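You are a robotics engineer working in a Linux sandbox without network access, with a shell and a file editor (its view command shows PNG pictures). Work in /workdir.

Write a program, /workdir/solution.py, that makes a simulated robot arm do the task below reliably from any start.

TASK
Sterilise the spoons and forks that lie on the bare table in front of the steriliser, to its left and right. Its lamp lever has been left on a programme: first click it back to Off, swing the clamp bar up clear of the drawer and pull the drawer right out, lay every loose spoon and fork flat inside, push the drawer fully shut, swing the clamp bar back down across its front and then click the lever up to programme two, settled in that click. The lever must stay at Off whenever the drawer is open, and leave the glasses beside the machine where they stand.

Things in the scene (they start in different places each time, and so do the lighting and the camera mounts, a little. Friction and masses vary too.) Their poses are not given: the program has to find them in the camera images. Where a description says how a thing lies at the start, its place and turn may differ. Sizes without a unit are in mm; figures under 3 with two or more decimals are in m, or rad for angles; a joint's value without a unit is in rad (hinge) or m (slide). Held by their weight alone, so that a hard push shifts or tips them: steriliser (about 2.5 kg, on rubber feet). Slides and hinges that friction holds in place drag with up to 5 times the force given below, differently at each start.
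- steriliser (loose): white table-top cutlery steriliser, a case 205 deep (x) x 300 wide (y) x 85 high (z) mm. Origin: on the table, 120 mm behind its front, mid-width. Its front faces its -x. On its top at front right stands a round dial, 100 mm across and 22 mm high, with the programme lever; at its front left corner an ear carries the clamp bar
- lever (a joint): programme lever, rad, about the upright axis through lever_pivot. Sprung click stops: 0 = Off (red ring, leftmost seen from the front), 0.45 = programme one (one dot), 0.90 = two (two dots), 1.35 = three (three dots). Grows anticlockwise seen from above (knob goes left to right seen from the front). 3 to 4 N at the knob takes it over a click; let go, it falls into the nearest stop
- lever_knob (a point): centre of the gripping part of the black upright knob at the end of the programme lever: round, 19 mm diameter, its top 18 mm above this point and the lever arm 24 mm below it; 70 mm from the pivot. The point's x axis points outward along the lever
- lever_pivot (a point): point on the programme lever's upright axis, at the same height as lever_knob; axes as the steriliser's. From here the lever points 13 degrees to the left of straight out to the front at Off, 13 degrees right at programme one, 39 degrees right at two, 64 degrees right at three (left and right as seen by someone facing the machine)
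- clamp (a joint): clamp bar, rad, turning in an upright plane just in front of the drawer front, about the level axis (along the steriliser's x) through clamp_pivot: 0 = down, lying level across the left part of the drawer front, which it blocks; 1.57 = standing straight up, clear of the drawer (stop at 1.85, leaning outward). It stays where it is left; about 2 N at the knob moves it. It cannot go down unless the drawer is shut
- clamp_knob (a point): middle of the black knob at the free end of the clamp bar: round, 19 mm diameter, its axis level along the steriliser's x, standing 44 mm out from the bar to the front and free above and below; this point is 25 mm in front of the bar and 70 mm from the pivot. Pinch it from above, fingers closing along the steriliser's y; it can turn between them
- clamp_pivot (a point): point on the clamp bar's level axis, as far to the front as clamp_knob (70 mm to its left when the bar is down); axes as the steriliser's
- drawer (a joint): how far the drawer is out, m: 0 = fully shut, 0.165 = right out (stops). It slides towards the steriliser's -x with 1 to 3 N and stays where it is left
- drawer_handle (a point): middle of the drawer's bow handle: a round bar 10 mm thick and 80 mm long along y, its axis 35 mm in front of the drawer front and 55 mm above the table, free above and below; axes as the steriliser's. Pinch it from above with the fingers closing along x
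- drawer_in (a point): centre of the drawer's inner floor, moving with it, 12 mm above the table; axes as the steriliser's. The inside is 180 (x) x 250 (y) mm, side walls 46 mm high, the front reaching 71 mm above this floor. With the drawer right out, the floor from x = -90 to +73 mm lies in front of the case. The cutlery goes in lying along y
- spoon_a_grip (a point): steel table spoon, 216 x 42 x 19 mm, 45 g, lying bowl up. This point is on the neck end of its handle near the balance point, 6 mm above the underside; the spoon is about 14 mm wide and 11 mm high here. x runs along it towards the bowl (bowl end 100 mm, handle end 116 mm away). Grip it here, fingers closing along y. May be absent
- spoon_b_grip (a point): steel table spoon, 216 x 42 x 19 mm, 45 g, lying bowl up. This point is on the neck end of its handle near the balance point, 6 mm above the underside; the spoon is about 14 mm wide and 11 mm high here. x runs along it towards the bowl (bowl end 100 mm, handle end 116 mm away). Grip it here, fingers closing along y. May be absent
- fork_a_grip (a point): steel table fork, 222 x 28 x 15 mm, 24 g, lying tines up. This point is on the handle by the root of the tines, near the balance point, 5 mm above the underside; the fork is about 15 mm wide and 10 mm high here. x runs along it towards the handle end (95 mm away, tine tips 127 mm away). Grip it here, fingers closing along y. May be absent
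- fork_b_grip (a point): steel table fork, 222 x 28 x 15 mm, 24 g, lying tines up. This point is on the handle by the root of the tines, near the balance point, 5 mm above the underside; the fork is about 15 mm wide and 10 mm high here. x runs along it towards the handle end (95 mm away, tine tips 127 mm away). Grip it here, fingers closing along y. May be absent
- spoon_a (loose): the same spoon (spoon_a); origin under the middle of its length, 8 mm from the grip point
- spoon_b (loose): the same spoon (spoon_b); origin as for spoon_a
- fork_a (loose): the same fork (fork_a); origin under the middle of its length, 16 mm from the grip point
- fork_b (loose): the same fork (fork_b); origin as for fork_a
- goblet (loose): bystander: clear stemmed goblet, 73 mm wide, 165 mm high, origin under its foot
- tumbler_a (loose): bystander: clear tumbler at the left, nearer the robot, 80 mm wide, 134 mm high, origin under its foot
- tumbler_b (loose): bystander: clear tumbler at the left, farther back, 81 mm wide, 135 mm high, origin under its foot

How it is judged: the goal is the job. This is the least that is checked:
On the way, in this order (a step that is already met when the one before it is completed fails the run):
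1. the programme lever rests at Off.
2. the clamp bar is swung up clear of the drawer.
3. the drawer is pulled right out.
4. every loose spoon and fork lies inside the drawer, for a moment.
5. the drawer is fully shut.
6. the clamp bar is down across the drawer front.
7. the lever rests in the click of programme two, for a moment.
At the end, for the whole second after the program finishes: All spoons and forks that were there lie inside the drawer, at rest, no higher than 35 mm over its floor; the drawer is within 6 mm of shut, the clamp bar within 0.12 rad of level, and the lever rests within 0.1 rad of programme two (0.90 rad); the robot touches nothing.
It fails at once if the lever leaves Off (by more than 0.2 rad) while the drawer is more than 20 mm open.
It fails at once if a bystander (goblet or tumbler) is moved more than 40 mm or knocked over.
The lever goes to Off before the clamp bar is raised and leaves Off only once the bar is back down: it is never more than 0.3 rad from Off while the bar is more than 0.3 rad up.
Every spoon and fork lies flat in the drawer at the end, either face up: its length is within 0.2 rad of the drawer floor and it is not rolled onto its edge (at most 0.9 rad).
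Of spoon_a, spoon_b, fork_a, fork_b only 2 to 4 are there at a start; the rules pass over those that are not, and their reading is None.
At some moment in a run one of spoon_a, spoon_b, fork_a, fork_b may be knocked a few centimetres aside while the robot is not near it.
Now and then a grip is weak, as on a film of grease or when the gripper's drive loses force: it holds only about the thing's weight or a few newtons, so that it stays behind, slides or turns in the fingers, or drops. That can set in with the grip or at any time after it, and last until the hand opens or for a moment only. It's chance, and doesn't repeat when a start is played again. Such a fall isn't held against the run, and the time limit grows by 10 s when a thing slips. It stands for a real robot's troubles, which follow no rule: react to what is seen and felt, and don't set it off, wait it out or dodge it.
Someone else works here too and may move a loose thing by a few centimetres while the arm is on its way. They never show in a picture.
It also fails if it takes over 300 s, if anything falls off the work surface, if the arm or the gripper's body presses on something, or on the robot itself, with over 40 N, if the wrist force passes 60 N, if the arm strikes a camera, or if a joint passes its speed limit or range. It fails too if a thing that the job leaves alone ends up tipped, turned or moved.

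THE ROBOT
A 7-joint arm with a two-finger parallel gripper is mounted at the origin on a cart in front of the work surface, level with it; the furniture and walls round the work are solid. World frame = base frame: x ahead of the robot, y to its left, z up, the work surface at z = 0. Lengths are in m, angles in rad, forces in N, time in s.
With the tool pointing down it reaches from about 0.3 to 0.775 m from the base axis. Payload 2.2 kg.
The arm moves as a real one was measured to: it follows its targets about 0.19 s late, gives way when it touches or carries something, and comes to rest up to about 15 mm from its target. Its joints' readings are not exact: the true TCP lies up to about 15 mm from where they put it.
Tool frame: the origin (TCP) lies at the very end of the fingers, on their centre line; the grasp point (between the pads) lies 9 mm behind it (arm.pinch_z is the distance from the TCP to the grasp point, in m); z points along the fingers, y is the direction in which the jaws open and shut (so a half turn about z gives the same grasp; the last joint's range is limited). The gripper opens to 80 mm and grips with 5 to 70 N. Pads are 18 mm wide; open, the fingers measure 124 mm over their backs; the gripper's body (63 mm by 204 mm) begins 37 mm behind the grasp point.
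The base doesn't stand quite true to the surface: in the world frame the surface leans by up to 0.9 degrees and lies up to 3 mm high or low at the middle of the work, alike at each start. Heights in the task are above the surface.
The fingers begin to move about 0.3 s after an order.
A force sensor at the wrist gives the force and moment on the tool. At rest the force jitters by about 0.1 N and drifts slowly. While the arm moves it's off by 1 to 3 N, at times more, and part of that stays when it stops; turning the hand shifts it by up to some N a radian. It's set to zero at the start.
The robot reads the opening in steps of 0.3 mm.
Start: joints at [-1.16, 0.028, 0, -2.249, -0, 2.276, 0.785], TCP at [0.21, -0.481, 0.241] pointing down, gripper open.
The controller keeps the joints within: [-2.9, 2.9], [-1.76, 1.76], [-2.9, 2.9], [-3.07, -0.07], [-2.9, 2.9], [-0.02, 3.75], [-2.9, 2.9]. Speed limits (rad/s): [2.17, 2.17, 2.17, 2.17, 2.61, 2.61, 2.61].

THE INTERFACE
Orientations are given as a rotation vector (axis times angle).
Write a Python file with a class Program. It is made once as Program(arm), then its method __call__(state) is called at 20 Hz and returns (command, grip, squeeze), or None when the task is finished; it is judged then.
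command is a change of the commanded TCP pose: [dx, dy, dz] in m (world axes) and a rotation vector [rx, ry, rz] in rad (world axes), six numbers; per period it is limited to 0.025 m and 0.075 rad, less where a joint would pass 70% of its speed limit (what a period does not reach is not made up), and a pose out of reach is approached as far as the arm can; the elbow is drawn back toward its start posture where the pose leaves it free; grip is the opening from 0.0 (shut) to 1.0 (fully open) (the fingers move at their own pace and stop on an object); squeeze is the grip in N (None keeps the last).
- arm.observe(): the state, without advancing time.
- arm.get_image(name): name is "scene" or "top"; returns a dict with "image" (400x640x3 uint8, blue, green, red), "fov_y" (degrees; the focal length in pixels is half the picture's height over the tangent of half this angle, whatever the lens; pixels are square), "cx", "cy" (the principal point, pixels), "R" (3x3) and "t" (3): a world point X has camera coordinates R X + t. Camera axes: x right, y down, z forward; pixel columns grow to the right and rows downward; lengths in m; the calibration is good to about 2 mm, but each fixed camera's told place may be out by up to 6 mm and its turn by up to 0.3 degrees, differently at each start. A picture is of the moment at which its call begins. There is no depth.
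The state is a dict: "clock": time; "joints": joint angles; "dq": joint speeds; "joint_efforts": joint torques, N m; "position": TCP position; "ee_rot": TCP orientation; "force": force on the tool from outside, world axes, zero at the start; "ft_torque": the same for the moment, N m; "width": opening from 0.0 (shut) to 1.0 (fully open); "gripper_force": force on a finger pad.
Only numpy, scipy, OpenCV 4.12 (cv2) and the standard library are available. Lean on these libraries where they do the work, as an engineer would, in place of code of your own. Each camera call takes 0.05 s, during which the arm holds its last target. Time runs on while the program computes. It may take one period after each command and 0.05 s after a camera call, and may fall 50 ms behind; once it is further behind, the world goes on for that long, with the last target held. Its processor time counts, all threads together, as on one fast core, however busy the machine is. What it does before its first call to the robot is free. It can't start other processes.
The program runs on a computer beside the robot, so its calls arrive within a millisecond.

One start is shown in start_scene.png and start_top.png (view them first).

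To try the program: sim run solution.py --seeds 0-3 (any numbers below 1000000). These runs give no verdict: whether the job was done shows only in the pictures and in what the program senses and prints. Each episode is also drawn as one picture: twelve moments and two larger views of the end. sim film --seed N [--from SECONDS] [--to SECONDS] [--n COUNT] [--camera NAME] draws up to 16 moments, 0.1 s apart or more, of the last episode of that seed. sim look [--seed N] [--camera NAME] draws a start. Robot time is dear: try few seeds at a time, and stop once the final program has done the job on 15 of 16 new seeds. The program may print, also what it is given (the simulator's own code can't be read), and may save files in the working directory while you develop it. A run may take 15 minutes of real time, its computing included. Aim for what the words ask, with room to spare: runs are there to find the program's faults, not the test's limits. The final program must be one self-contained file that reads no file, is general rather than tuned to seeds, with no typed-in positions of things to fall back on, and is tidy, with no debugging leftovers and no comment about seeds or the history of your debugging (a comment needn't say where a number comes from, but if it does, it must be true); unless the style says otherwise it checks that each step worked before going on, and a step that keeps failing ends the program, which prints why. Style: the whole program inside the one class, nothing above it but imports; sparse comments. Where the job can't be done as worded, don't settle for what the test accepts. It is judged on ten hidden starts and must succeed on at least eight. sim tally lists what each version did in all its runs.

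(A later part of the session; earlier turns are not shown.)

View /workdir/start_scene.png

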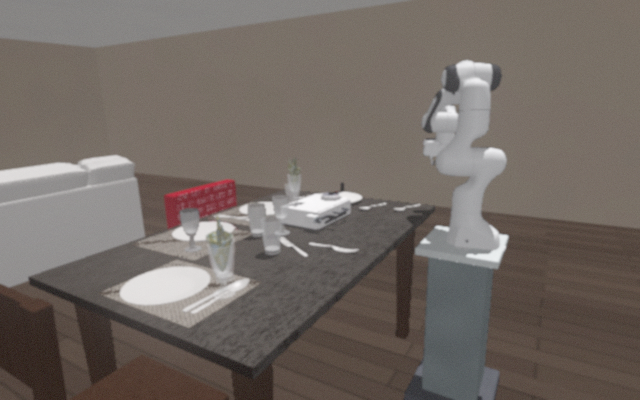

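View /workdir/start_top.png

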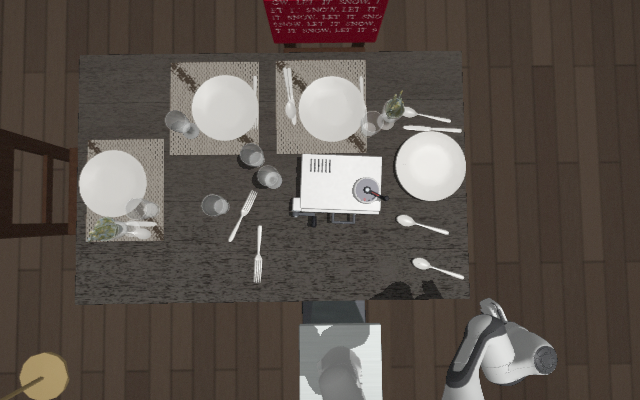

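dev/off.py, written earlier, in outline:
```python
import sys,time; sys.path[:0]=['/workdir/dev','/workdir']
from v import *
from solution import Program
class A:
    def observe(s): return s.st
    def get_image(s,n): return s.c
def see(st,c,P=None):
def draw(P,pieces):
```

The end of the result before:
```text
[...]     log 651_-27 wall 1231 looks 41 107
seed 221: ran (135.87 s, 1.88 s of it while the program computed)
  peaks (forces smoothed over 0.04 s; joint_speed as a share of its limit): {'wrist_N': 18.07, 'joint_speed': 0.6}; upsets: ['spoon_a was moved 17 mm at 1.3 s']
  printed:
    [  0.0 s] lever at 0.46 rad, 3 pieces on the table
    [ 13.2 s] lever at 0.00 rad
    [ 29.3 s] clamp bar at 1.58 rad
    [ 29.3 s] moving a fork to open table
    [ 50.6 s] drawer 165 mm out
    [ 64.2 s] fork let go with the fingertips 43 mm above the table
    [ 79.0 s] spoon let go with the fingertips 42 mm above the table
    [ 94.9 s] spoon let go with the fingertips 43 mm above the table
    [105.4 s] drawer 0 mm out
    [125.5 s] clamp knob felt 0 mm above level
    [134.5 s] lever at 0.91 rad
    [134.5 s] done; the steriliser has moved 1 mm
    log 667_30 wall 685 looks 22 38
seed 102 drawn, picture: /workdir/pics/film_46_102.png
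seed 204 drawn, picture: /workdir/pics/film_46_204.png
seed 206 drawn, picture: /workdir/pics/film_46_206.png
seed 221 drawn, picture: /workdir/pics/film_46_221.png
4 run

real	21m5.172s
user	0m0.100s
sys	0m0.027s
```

```bash
cd /workdir && cat dev/sheet.py; python3 dev/sheet.py 654_19 30 85 0.002 /tmp/a.png; python3 dev/sheet.py 651_-27 30 97 0.002 /tmp/b.png
```

View /tmp/a.png

View /tmp/b.png

```text
import sys; sys.path[:0]=['/workdir/dev','/workdir']
from v import *
log,pics=pickle.load(open('/workdir/data/run_%s.pkl'%sys.argv[1],'rb'))
t0,t1=(float(sys.argv[2]),float(sys.argv[3])) if len(sys.argv)>3 else (0,999)
res=float(sys.argv[4]) if len(sys.argv)>4 else .0026
o=[]
for t,st,c,case,*r in pics:
    if t0<=t<=t1:
        a=ortho(c,.03,res,(.18,.85),(-.58,.66)) if res>.0015 else ortho(c,.03,res,(case[0]-.38,case[0]+.0201),(case[1]-.25,case[1]+.2501))[:int(.39/res),:int(.49/res)]
        cv2.putText(a,'%.1f'%t,(3,15),0,.5,(0,255,255));o.append(a)
n=max(1,1950//o[0].shape[1])
while len(o)%n:o.append(o[0]*0)
cv2.imwrite(sys.argv[5] if len(sys.argv)>5 else '/tmp/a.png',np.vstack([np.hstack(o[i:i+n]) for i in range(0,len(o),n)]))
```

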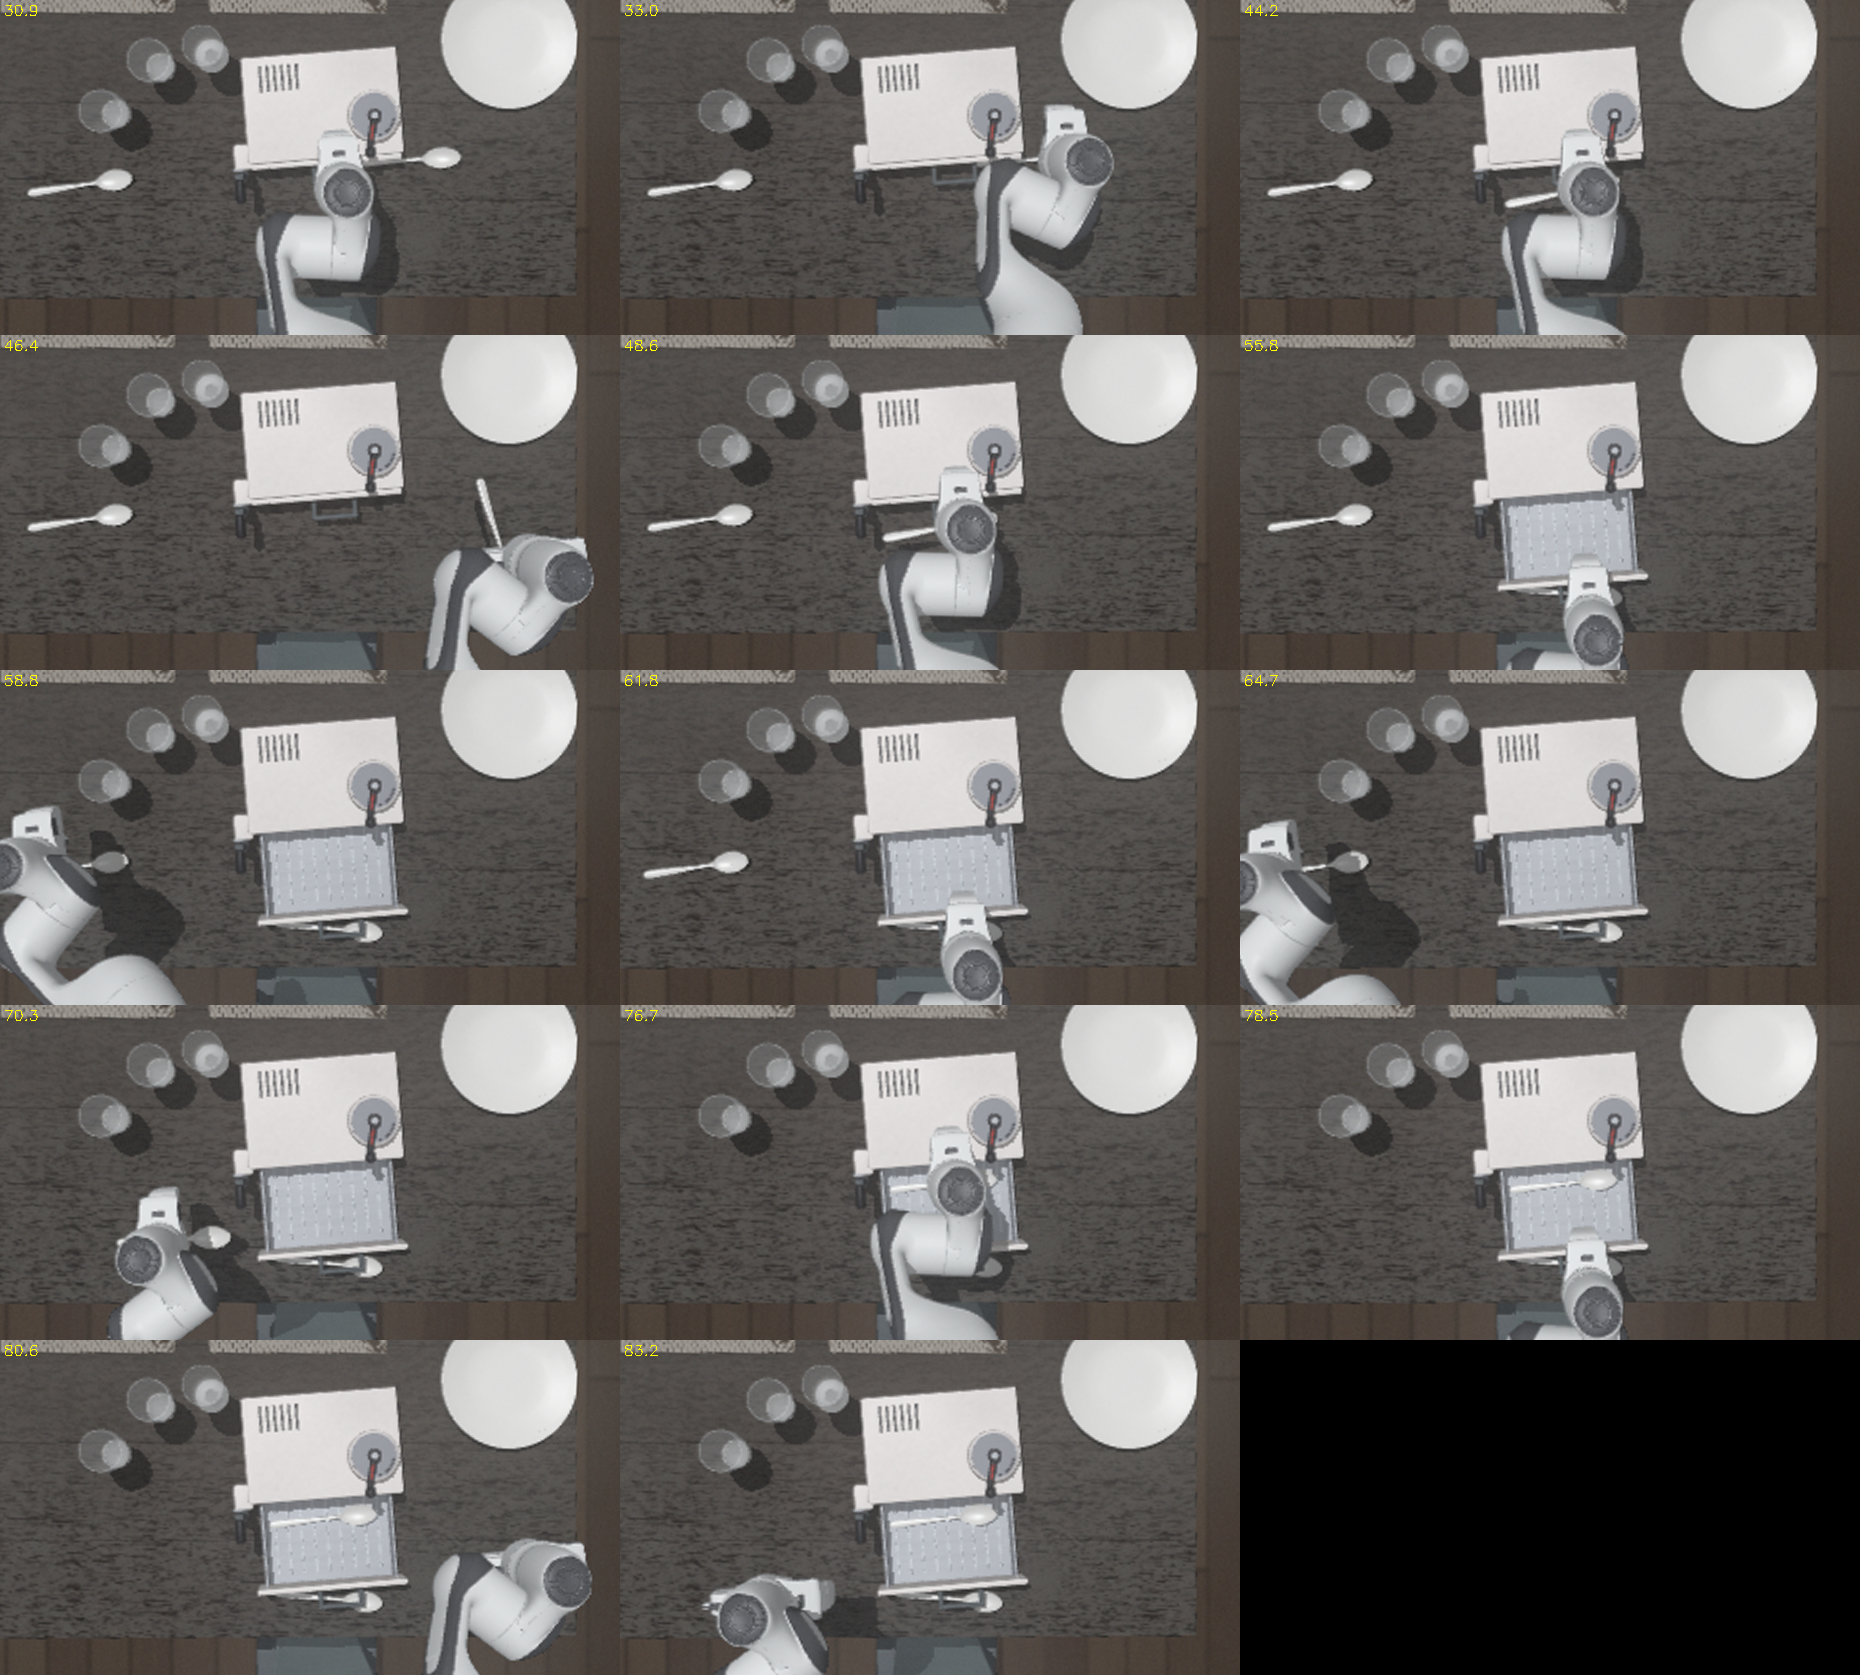

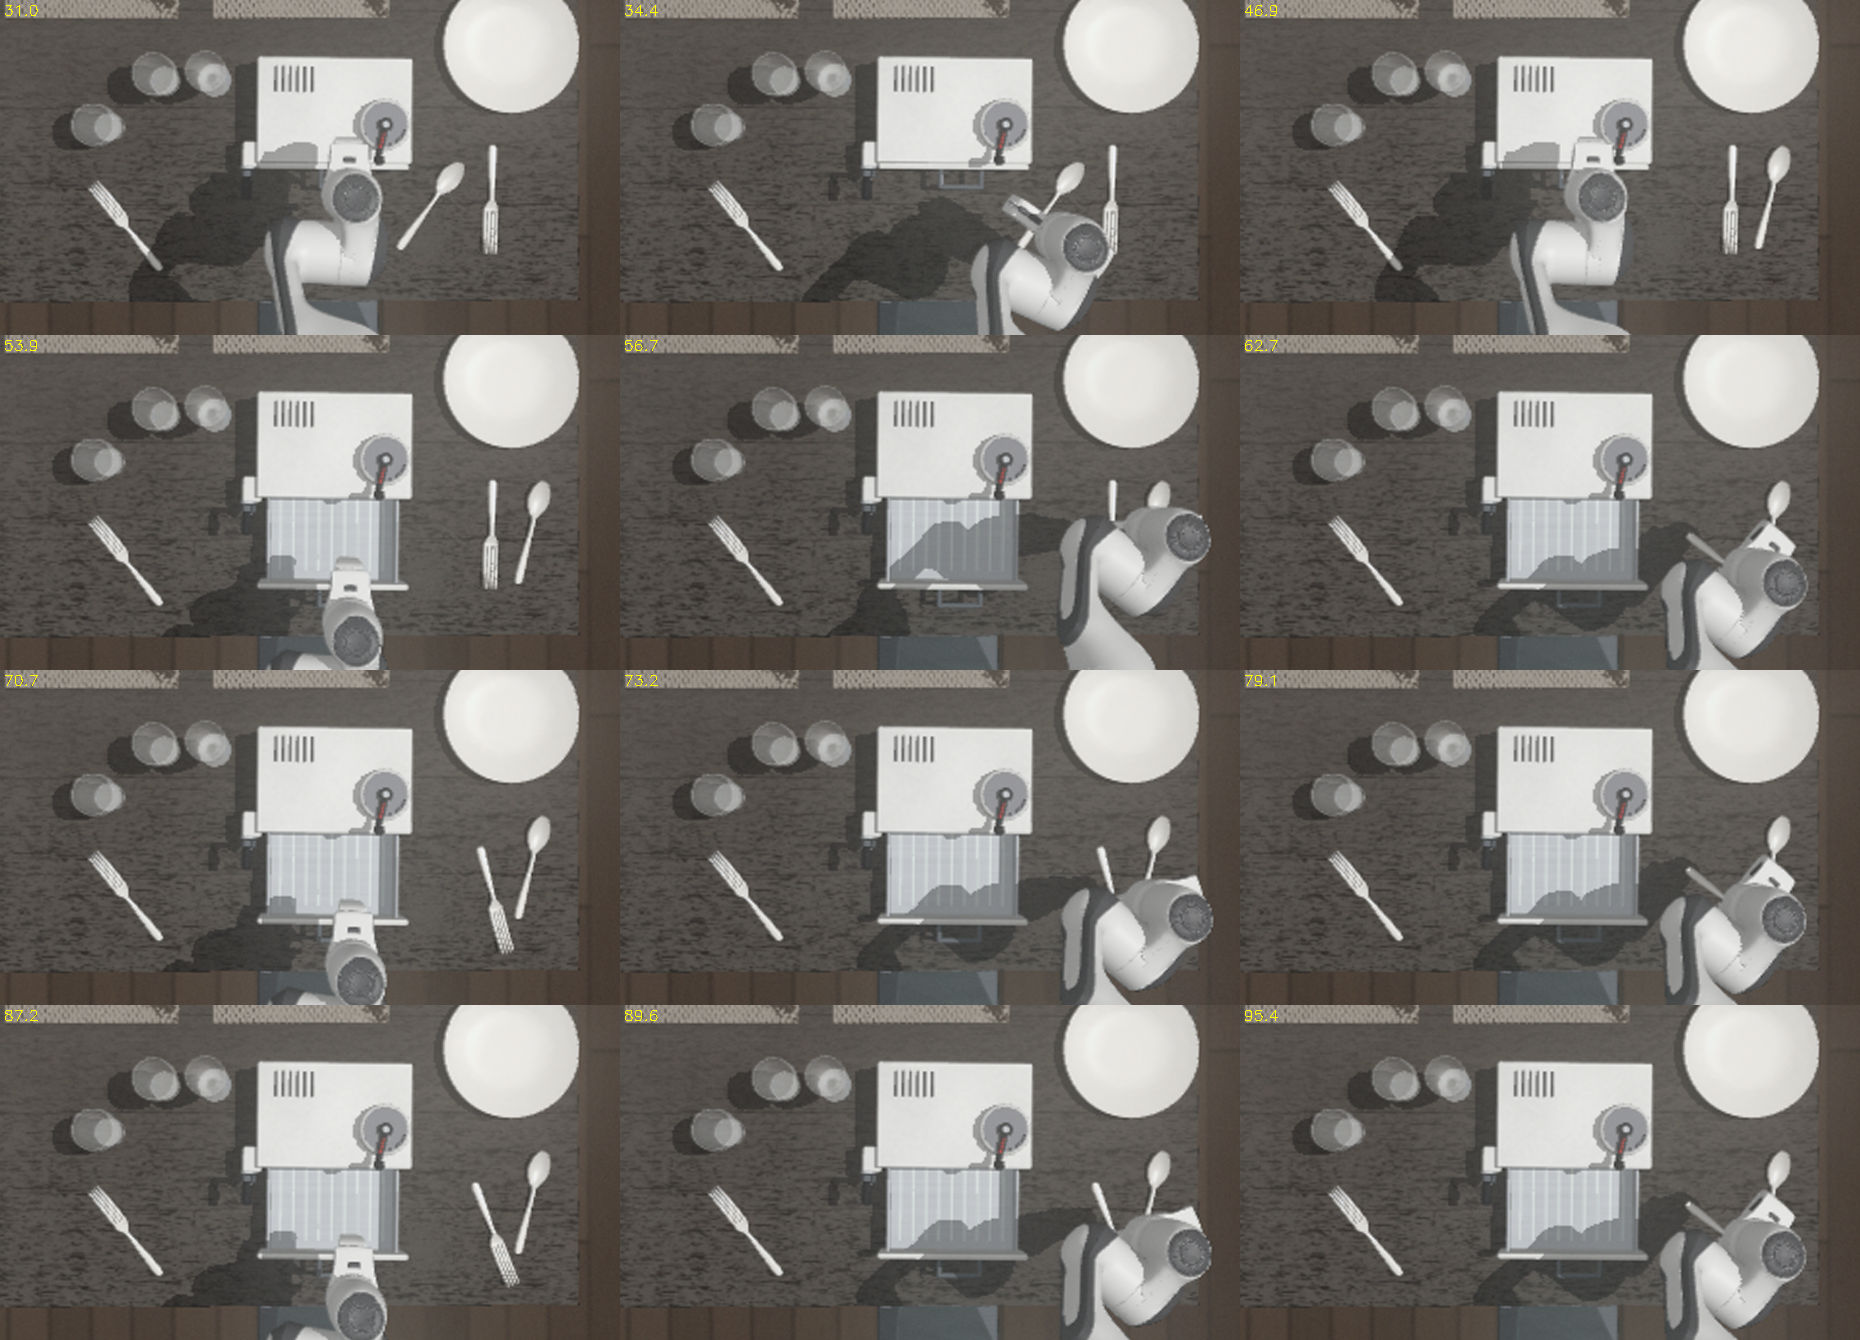

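```bash
cd /workdir && python3 - <<'E'
import pickle,numpy as np
log,pics=pickle.load(open('data/run_654_19.pkl','rb'))
for st in log[::4]:
    if 33<st['clock']<51:
        c=st['case']; u=np.array([np.cos(c[2]),np.sin(c[2])])
        p=np.array(st['position'])-st['shift']; d=p[:2]-c[:2]
        print('%.2f'%st['clock'], '%.3f %.3f %.3f'%(d@u, d@[-u[1],u[0]],p[2]), np.round(st['force'],1), '%.1f'%(st['width']*80), '%.1f'%(st['opening']*1000), '%.1f'%st['gripper_force'])
import cv2
log,pics=pickle.load(open('data/run_651_-27.pkl','rb'))
for t,st,c,*r in pics:
    if 62<t<63:
        a=c['image']; import sys; sys.path[:0]=['dev','.']
        from off import *
        P=see(pics[0][1],pics[0][2]); P.drawer=.164; P.shift=r[1].copy(); see(st,c,P)
        u,v,_=P.project(P.tcp()); u,v=int(u),int(v); print(P.wood)
        print(P.grey[v-22:v-4,u-30:u-6].astype(int))
        cv2.imwrite('/tmp/a.png',cv2.resize(np.hstack([a[v-50:v+50,u-50:u+50],cv2.cvtColor((P.bright*255).astype('u1'),8)[v-50:v+50,u-50:u+50],cv2.cvtColor((P.covered*255).astype('u1'),8)[v-50:v+50,u-50:u+50]]),None,fx=6,fy=6,interpolation=0))
E
cat dev/gate.py
```

View /tmp/a.png

```text
33.02 -0.140 -0.193 0.129 [ 0.   0.3 -0.3] 65.1 65.0 0.0
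33.27 -0.139 -0.195 0.129 [0.3 0.1 0.8] 65.1 65.0 0.0
33.47 -0.139 -0.199 0.110 [0.3 0.3 0.4] 65.1 65.0 0.0
33.67 -0.141 -0.198 0.081 [ 0.1 -0.3 -0.4] 65.1 65.0 0.0
33.87 -0.140 -0.197 0.055 [ 0.1  0.4 -0.4] 65.1 65.0 0.0
34.07 -0.138 -0.198 0.038 [ 0.1 -0.5 -0.8] 65.1 65.0 0.0
34.27 -0.136 -0.199 0.030 [-0.1 -0.3 -0.1] 65.1 65.0 0.0
34.47 -0.135 -0.199 0.027 [0.4 0.3 0.1] 65.1 65.0 0.0
34.67 -0.136 -0.198 0.022 [ 0.2  0.1 -0. ] 65.1 65.0 0.0
34.87 -0.137 -0.198 0.017 [ 0.3 -0.1 -0. ] 65.1 65.0 0.0
35.07 -0.137 -0.198 0.012 [ 0.1  0.4 -0.3] 65.1 65.0 0.0
35.27 -0.137 -0.198 0.007 [ 0.2 -0.2  0.1] 65.1 65.0 0.0
35.47 -0.137 -0.198 0.002 [ 0.4 -0.3  0.2] 65.1 65.0 0.0
35.67 -0.137 -0.198 -0.001 [-3.2  1.   6.4] 64.9 65.0 3.3
35.87 -0.137 -0.198 -0.001 [-0.8 -0.4  1.8] 64.9 0.0 0.8
36.07 -0.137 -0.198 -0.001 [ 0.1 -0.1  0.3] 62.9 0.0 0.1
36.27 -0.136 -0.197 -0.001 [-0.   0.2 -0. ] 44.5 0.0 0.0
36.47 -0.136 -0.197 -0.001 [0.1 0.1 0.3] 24.6 0.0 0.0
36.67 -0.137 -0.197 -0.002 [ 0.5 -0.2  0.5] 11.3 0.0 42.6
36.87 -0.137 -0.197 -0.002 [0.  0.2 1.2] 11.3 0.0 42.5
37.07 -0.137 -0.198 -0.002 [0.2 0.5 0.7] 11.3 0.0 42.6
37.27 -0.141 -0.203 -0.002 [ 0.7  0.2 -0.3] 11.3 0.0 42.5
37.47 -0.145 -0.206 0.002 [-0.4  0.1 -0.8] 11.3 0.0 42.5
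37.67 -0.144 -0.209 0.014 [ 0.1  0.2 -0.2] 11.3 0.0 42.5
37.87 -0.150 -0.220 0.022 [0.5 0.6 0. ] 11.3 0.0 42.5
38.07 -0.160 -0.240 0.022 [ 0.2 -0.4 -0.3] 11.3 0.0 42.5
38.27 -0.171 -0.258 0.022 [ 0.4 -0.3 -0.6] 11.3 0.0 42.5
38.47 -0.182 -0.274 0.022 [-0.1  0.5 -0.6] 11.3 0.0 42.5
38.67 -0.191 -0.291 0.023 [ 0.1 -0.2 -0.2] 11.3 0.0 42.5
38.87 -0.198 -0.303 0.025 [-0.1 -0.4 -0.6] 11.3 0.0 42.5
39.07 -0.198 -0.305 0.025 [ 0.1 -0.  -0.4] 11.3 0.0 42.5
39.27 -0.198 -0.304 0.025 [ 0.3 -0.1 -0.3] 11.3 0.0 42.5
39.47 -0.198 -0.303 0.024 [ 0.1 -0.1  0. ] 11.3 0.0 42.5
39.67 -0.200 -0.302 0.018 [ 0.3  0.3 -0.2] 11.3 0.0 42.5
39.87 -0.200 -0.302 0.011 [ 0.3  0.2 -0.1] 11.3 0.0 42.5
40.07 -0.200 -0.304 0.004 [ 0.4  0.2 -0.4] 11.3 0.0 42.4
40.27 -0.200 -0.305 -0.003 [ 0.1 -0.2 -0.3] 11.3 0.0 42.5
40.47 -0.197 -0.307 -0.003 [-0.1  0.1  3.2] 11.3 27.3 42.6
40.67 -0.197 -0.307 -0.003 [-0.5  0.5  2.3] 11.3 27.3 42.5
40.87 -0.197 -0.307 -0.003 [0.2 0.4 1.5] 25.4 27.3 15.9
41.07 -0.197 -0.307 -0.003 [0.4 0.1 1.2] 27.4 27.3 15.9
41.27 -0.197 -0.307 -0.003 [-0.1  0.3  0.5] 27.4 27.3 16.1
41.47 -0.194 -0.309 0.003 [ 0.4  0.  -0.9] 27.4 27.3 17.3
41.67 -0.191 -0.311 0.020 [-0.  -0.5 -1.1] 27.4 27.3 17.1
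41.87 -0.189 -0.313 0.050 [ 0.4 -0.5 -0.6] 27.4 27.3 17.0
42.07 -0.189 -0.314 0.084 [0.1 0.4 0.7] 27.4 27.3 17.1
42.27 -0.191 -0.312 0.099 [ 0.6 -0.1 -0. ] 27.4 27.3 17.0
42.47 -0.192 -0.311 0.111 [-0.1 -0.2 -1.7] 27.4 27.3 17.0
42.67 -0.193 -0.309 0.144 [-0.2 -0.9 -0.6] 27.4 27.3 17.0
42.87 -0.185 -0.281 0.175 [-0.1 -1.7  1. ] 27.4 27.3 17.0
43.07 -0.174 -0.213 0.179 [-0.3 -0.7 -0.4] 27.4 27.3 17.0
43.27 -0.168 -0.141 0.180 [-0.4  0.5 -0.2] 27.4 27.3 17.1
43.47 -0.164 -0.075 0.183 [ 0.7  0.1 -0.2] 27.4 27.3 17.0
43.67 -0.162 -0.025 0.179 [-0.1  2.1  0.8] 27.4 27.3 17.1
43.87 -0.166 -0.011 0.159 [ 0.4  0.3 -0.8] 27.4 27.3 17.1
44.07 -0.168 -0.015 0.142 [ 0.  -0.  -0.8] 27.4 27.3 17.0
44.50 -0.169 -0.017 0.139 [ 0.1 -0.1 -0.7] 27.4 27.3 17.0
44.70 -0.169 -0.017 0.140 [-0.1 -0.  -1.7] 27.4 27.3 17.1
44.90 -0.165 -0.024 0.153 [ 0.2  1.2 -0.9] 27.4 27.3 17.0
45.10 -0.171 -0.055 0.172 [-0.1  1.3  0.4] 27.4 27.3 17.0
45.30 -0.184 -0.108 0.180 [-0.3 -0.2 -0.2] 27.4 27.3 17.1
45.50 -0.205 -0.162 0.181 [-0.2  0.5 -0.7] 27.4 27.3 17.0
45.70 -0.224 -0.212 0.185 [-1.  -0.5 -0. ] 27.4 27.3 17.0
45.90 -0.240 -0.261 0.191 [-0.1 -1.4 -1. ] 27.4 27.3 17.0
46.10 -0.252 -0.300 0.192 [-0.4 -1.7 -0.1] 27.4 27.3 17.1
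46.30 -0.253 -0.311 0.190 [-0.2 -0.1 -0.4] 27.4 27.3 17.1
46.66 -0.246 -0.311 0.189 [-0.2  0.1 -0.3] 27.4 22.0 17.0
46.86 -0.241 -0.304 0.189 [-0.3 -0.6 -0.6] 27.4 22.0 17.1
47.06 -0.226 -0.273 0.185 [-0.6 -0.7 -0.6] 22.1 22.0 17.1
47.26 -0.208 -0.217 0.183 [ 0.  -0.3 -0.1] 22.1 22.0 17.0
47.46 -0.195 -0.160 0.185 [ 0.4  0.  -0.3] 21.9 22.0 17.1
47.66 -0.183 -0.107 0.187 [-0.3  0.  -0.4] 21.9 22.0 17.0
47.86 -0.172 -0.054 0.187 [-0.1  0.3  0.3] 21.9 22.0 17.0
48.06 -0.166 -0.018 0.180 [0.2 1.2 0.6] 21.9 22.0 17.0
48.26 -0.167 -0.011 0.157 [ 0.6  0.5 -0.3] 21.9 22.0 17.0
48.46 -0.168 -0.014 0.140 [ 0.3 -0.3 -1. ] 21.9 22.0 17.0
48.71 -0.173 -0.013 0.139 [ 0.1 -0.2 -0.3] 21.9 22.0 17.1
48.91 -0.170 -0.014 0.131 [0.  0.2 0.8] 21.9 22.0 17.0
49.11 -0.169 -0.015 0.108 [ 0.7 -0.2 -0.2] 21.9 22.0 17.0
49.31 -0.167 -0.016 0.092 [ 0.2  0.  -0.6] 21.9 22.0 17.0
49.51 -0.165 -0.015 0.081 [ 0.7  0.2 -0.2] 21.9 22.0 17.0
49.71 -0.165 -0.015 0.070 [ 0.2  0.  -0.2] 21.9 22.0 17.0
49.91 -0.166 -0.015 0.058 [-0.3 -0.2  0. ] 22.1 22.0 16.5
50.11 -0.167 -0.015 0.051 [-0.9  0.1  0.4] 22.1 22.0 14.6
50.31 -0.167 -0.015 0.051 [-1.  -0.1  0.4] 22.1 22.0 14.5
50.51 -0.167 -0.015 0.051 [-1.6  0.1  1.4] 22.1 0.0 14.8
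50.71 -0.167 -0.015 0.051 [-2.1 -0.2  2. ] 22.1 0.0 15.2
50.91 -0.169 -0.015 0.049 [-2.9 -1.   4.6] 12.6 0.0 30.0
82.27249
[[ 81  82  86  87  84  82  82  84  84  83  88  90  92  92  89  88  83  88  91  89  87  87  88  91]
 [ 79  80  80  69  70  70  70  66  66  70  73  90  93  93  90  85  82  88  90  91  86  87  88  90]
 [ 88  72  70  71  70  72  69  71  68  68  69  71  80  90  90  88  90  90  90  91  91  88  90  92]
 [ 70  72  71  67  72  71  71  67  70  69  66  68  67  72  83  82  84  87  86  90  90  91  92  91]
 [ 65  65  66  68  67  69  70  68  71  70  69  72  68  68  69  73  90  90  90  91  91  88  86  89]
 [ 71  70  70  68  64  64  66  70  70  71  71  74  71  70  69  74  84  82  80  81  90  91  88  88]
 [ 67  67  64  65  68  67  66  68  65  65  78 108  95  90  73  70  72  87  84  85  89  92  90  90]
 [ 67  66  64  66  69  69  71  71  63  68 104 158 148 139 101  73  72  88  85  83  80  80  86  86]
 [ 68  64  67  70  69  70  69  68  63  83 132 160 155 147 139 116  83  81  94  90  86  85  83  74]
 [ 69  69  69  67  68  68  64  65  63  73 111 145 155 154 148 141 124  92  79  79  74  68  67  72]
 [ 70  70  68  65  66  69  70  69  68  67  74 107 143 150 153 150 144 135 100  79  77  77  84  92]
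 [ 69  67  62  67  68  68  62  67  67  69  68  74 108 140 149 152 152 147 137 113  90  86  94  92]
 [ 69  70  70  70  69  68  70  68  66  65  68  69  76 105 129 145 154 153 149 142 119  87  85  89]
 [ 73  70  71  70  66  67  66  68  70  70  70  73  88  85  94 122 143 151 155 150 142 124 101  91]
 [ 67  68  70  70  69  69  69  64  65  68  68  74  80  79  85  93 116 139 148 154 152 147 136 104]
 [ 64  64  68  69  68  67  67  66  65  67  73  87  88  87  90  93  94 106 127 145 154 154 146 137]
 [ 65  65  67  67  68  66  66  65  64  74  86  86  90  85  84  83  84  88  92 112 141 152 156 149]
 [ 69  67  68  67  69  66  69  64  68  82  74  74  80  86  87  90  90  90  91  91 102 128 148 157]]
import sys; sys.path[:0]=['/workdir/dev','/workdir']
from off import *
def at(n,t):
    log,pics=pickle.load(open('data/run_%s.pkl'%n,'rb'))
    p=min(pics,key=lambda p:abs(p[0]-t));a=A();a.st=p[1];a.c=p[2];P=see(pics[0][1],pics[0][2]);P.arm=a;P.case=p[3].copy();P.shift=p[4].copy();P.drawer=p[5];P.look();return P
def crop(P,c,z,lab,h=.19):
    g=P.mesh(np.arange(c[0]+.13,c[0]-.1299,-.001),np.arange(c[1]+h,c[1]-h+.0001,-.001),z)
    a=np.stack([P.sample(g,P.colour[...,k]) for k in range(3)],-1).astype(np.uint8);m=P.sample(g,P.covered);a[(m>.1)&(m<.3)]=(0,0,255)
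    cv2.putText(a,lab,(3,15),0,.5,(0,255,255));b=np.stack([(P.sample(g,P.bright)*255).astype(np.uint8)]*3,-1);return np.vstack([a,b])
if __name__=='__main__':
    o=[]
    for n,ts in(('674_-1',(44.7,60.6,76.8,93,109)),('747_86',(47.5,62.3)),('745_-47',(45.1,59.7,75.3))):
        for t in ts:
            P=at(n,t);o.append(crop(P,P.tcp(),.11,'%s %.1f'%(n,t)))
    for n,t,c in(('747_86',72.8,(.59,-.38)),('747_86',75.5,(.59,-.38)),('674_-1',52.9,(.44,-.3)),('674_-1',68.9,(.44,-.3)),('674_-1',116,(.47,-.03))):
        P=at(n,t);o.append(crop(P,c,.01,'%s %.1f'%(n,t)))
    tile(o,5,'/tmp/a.png')
```

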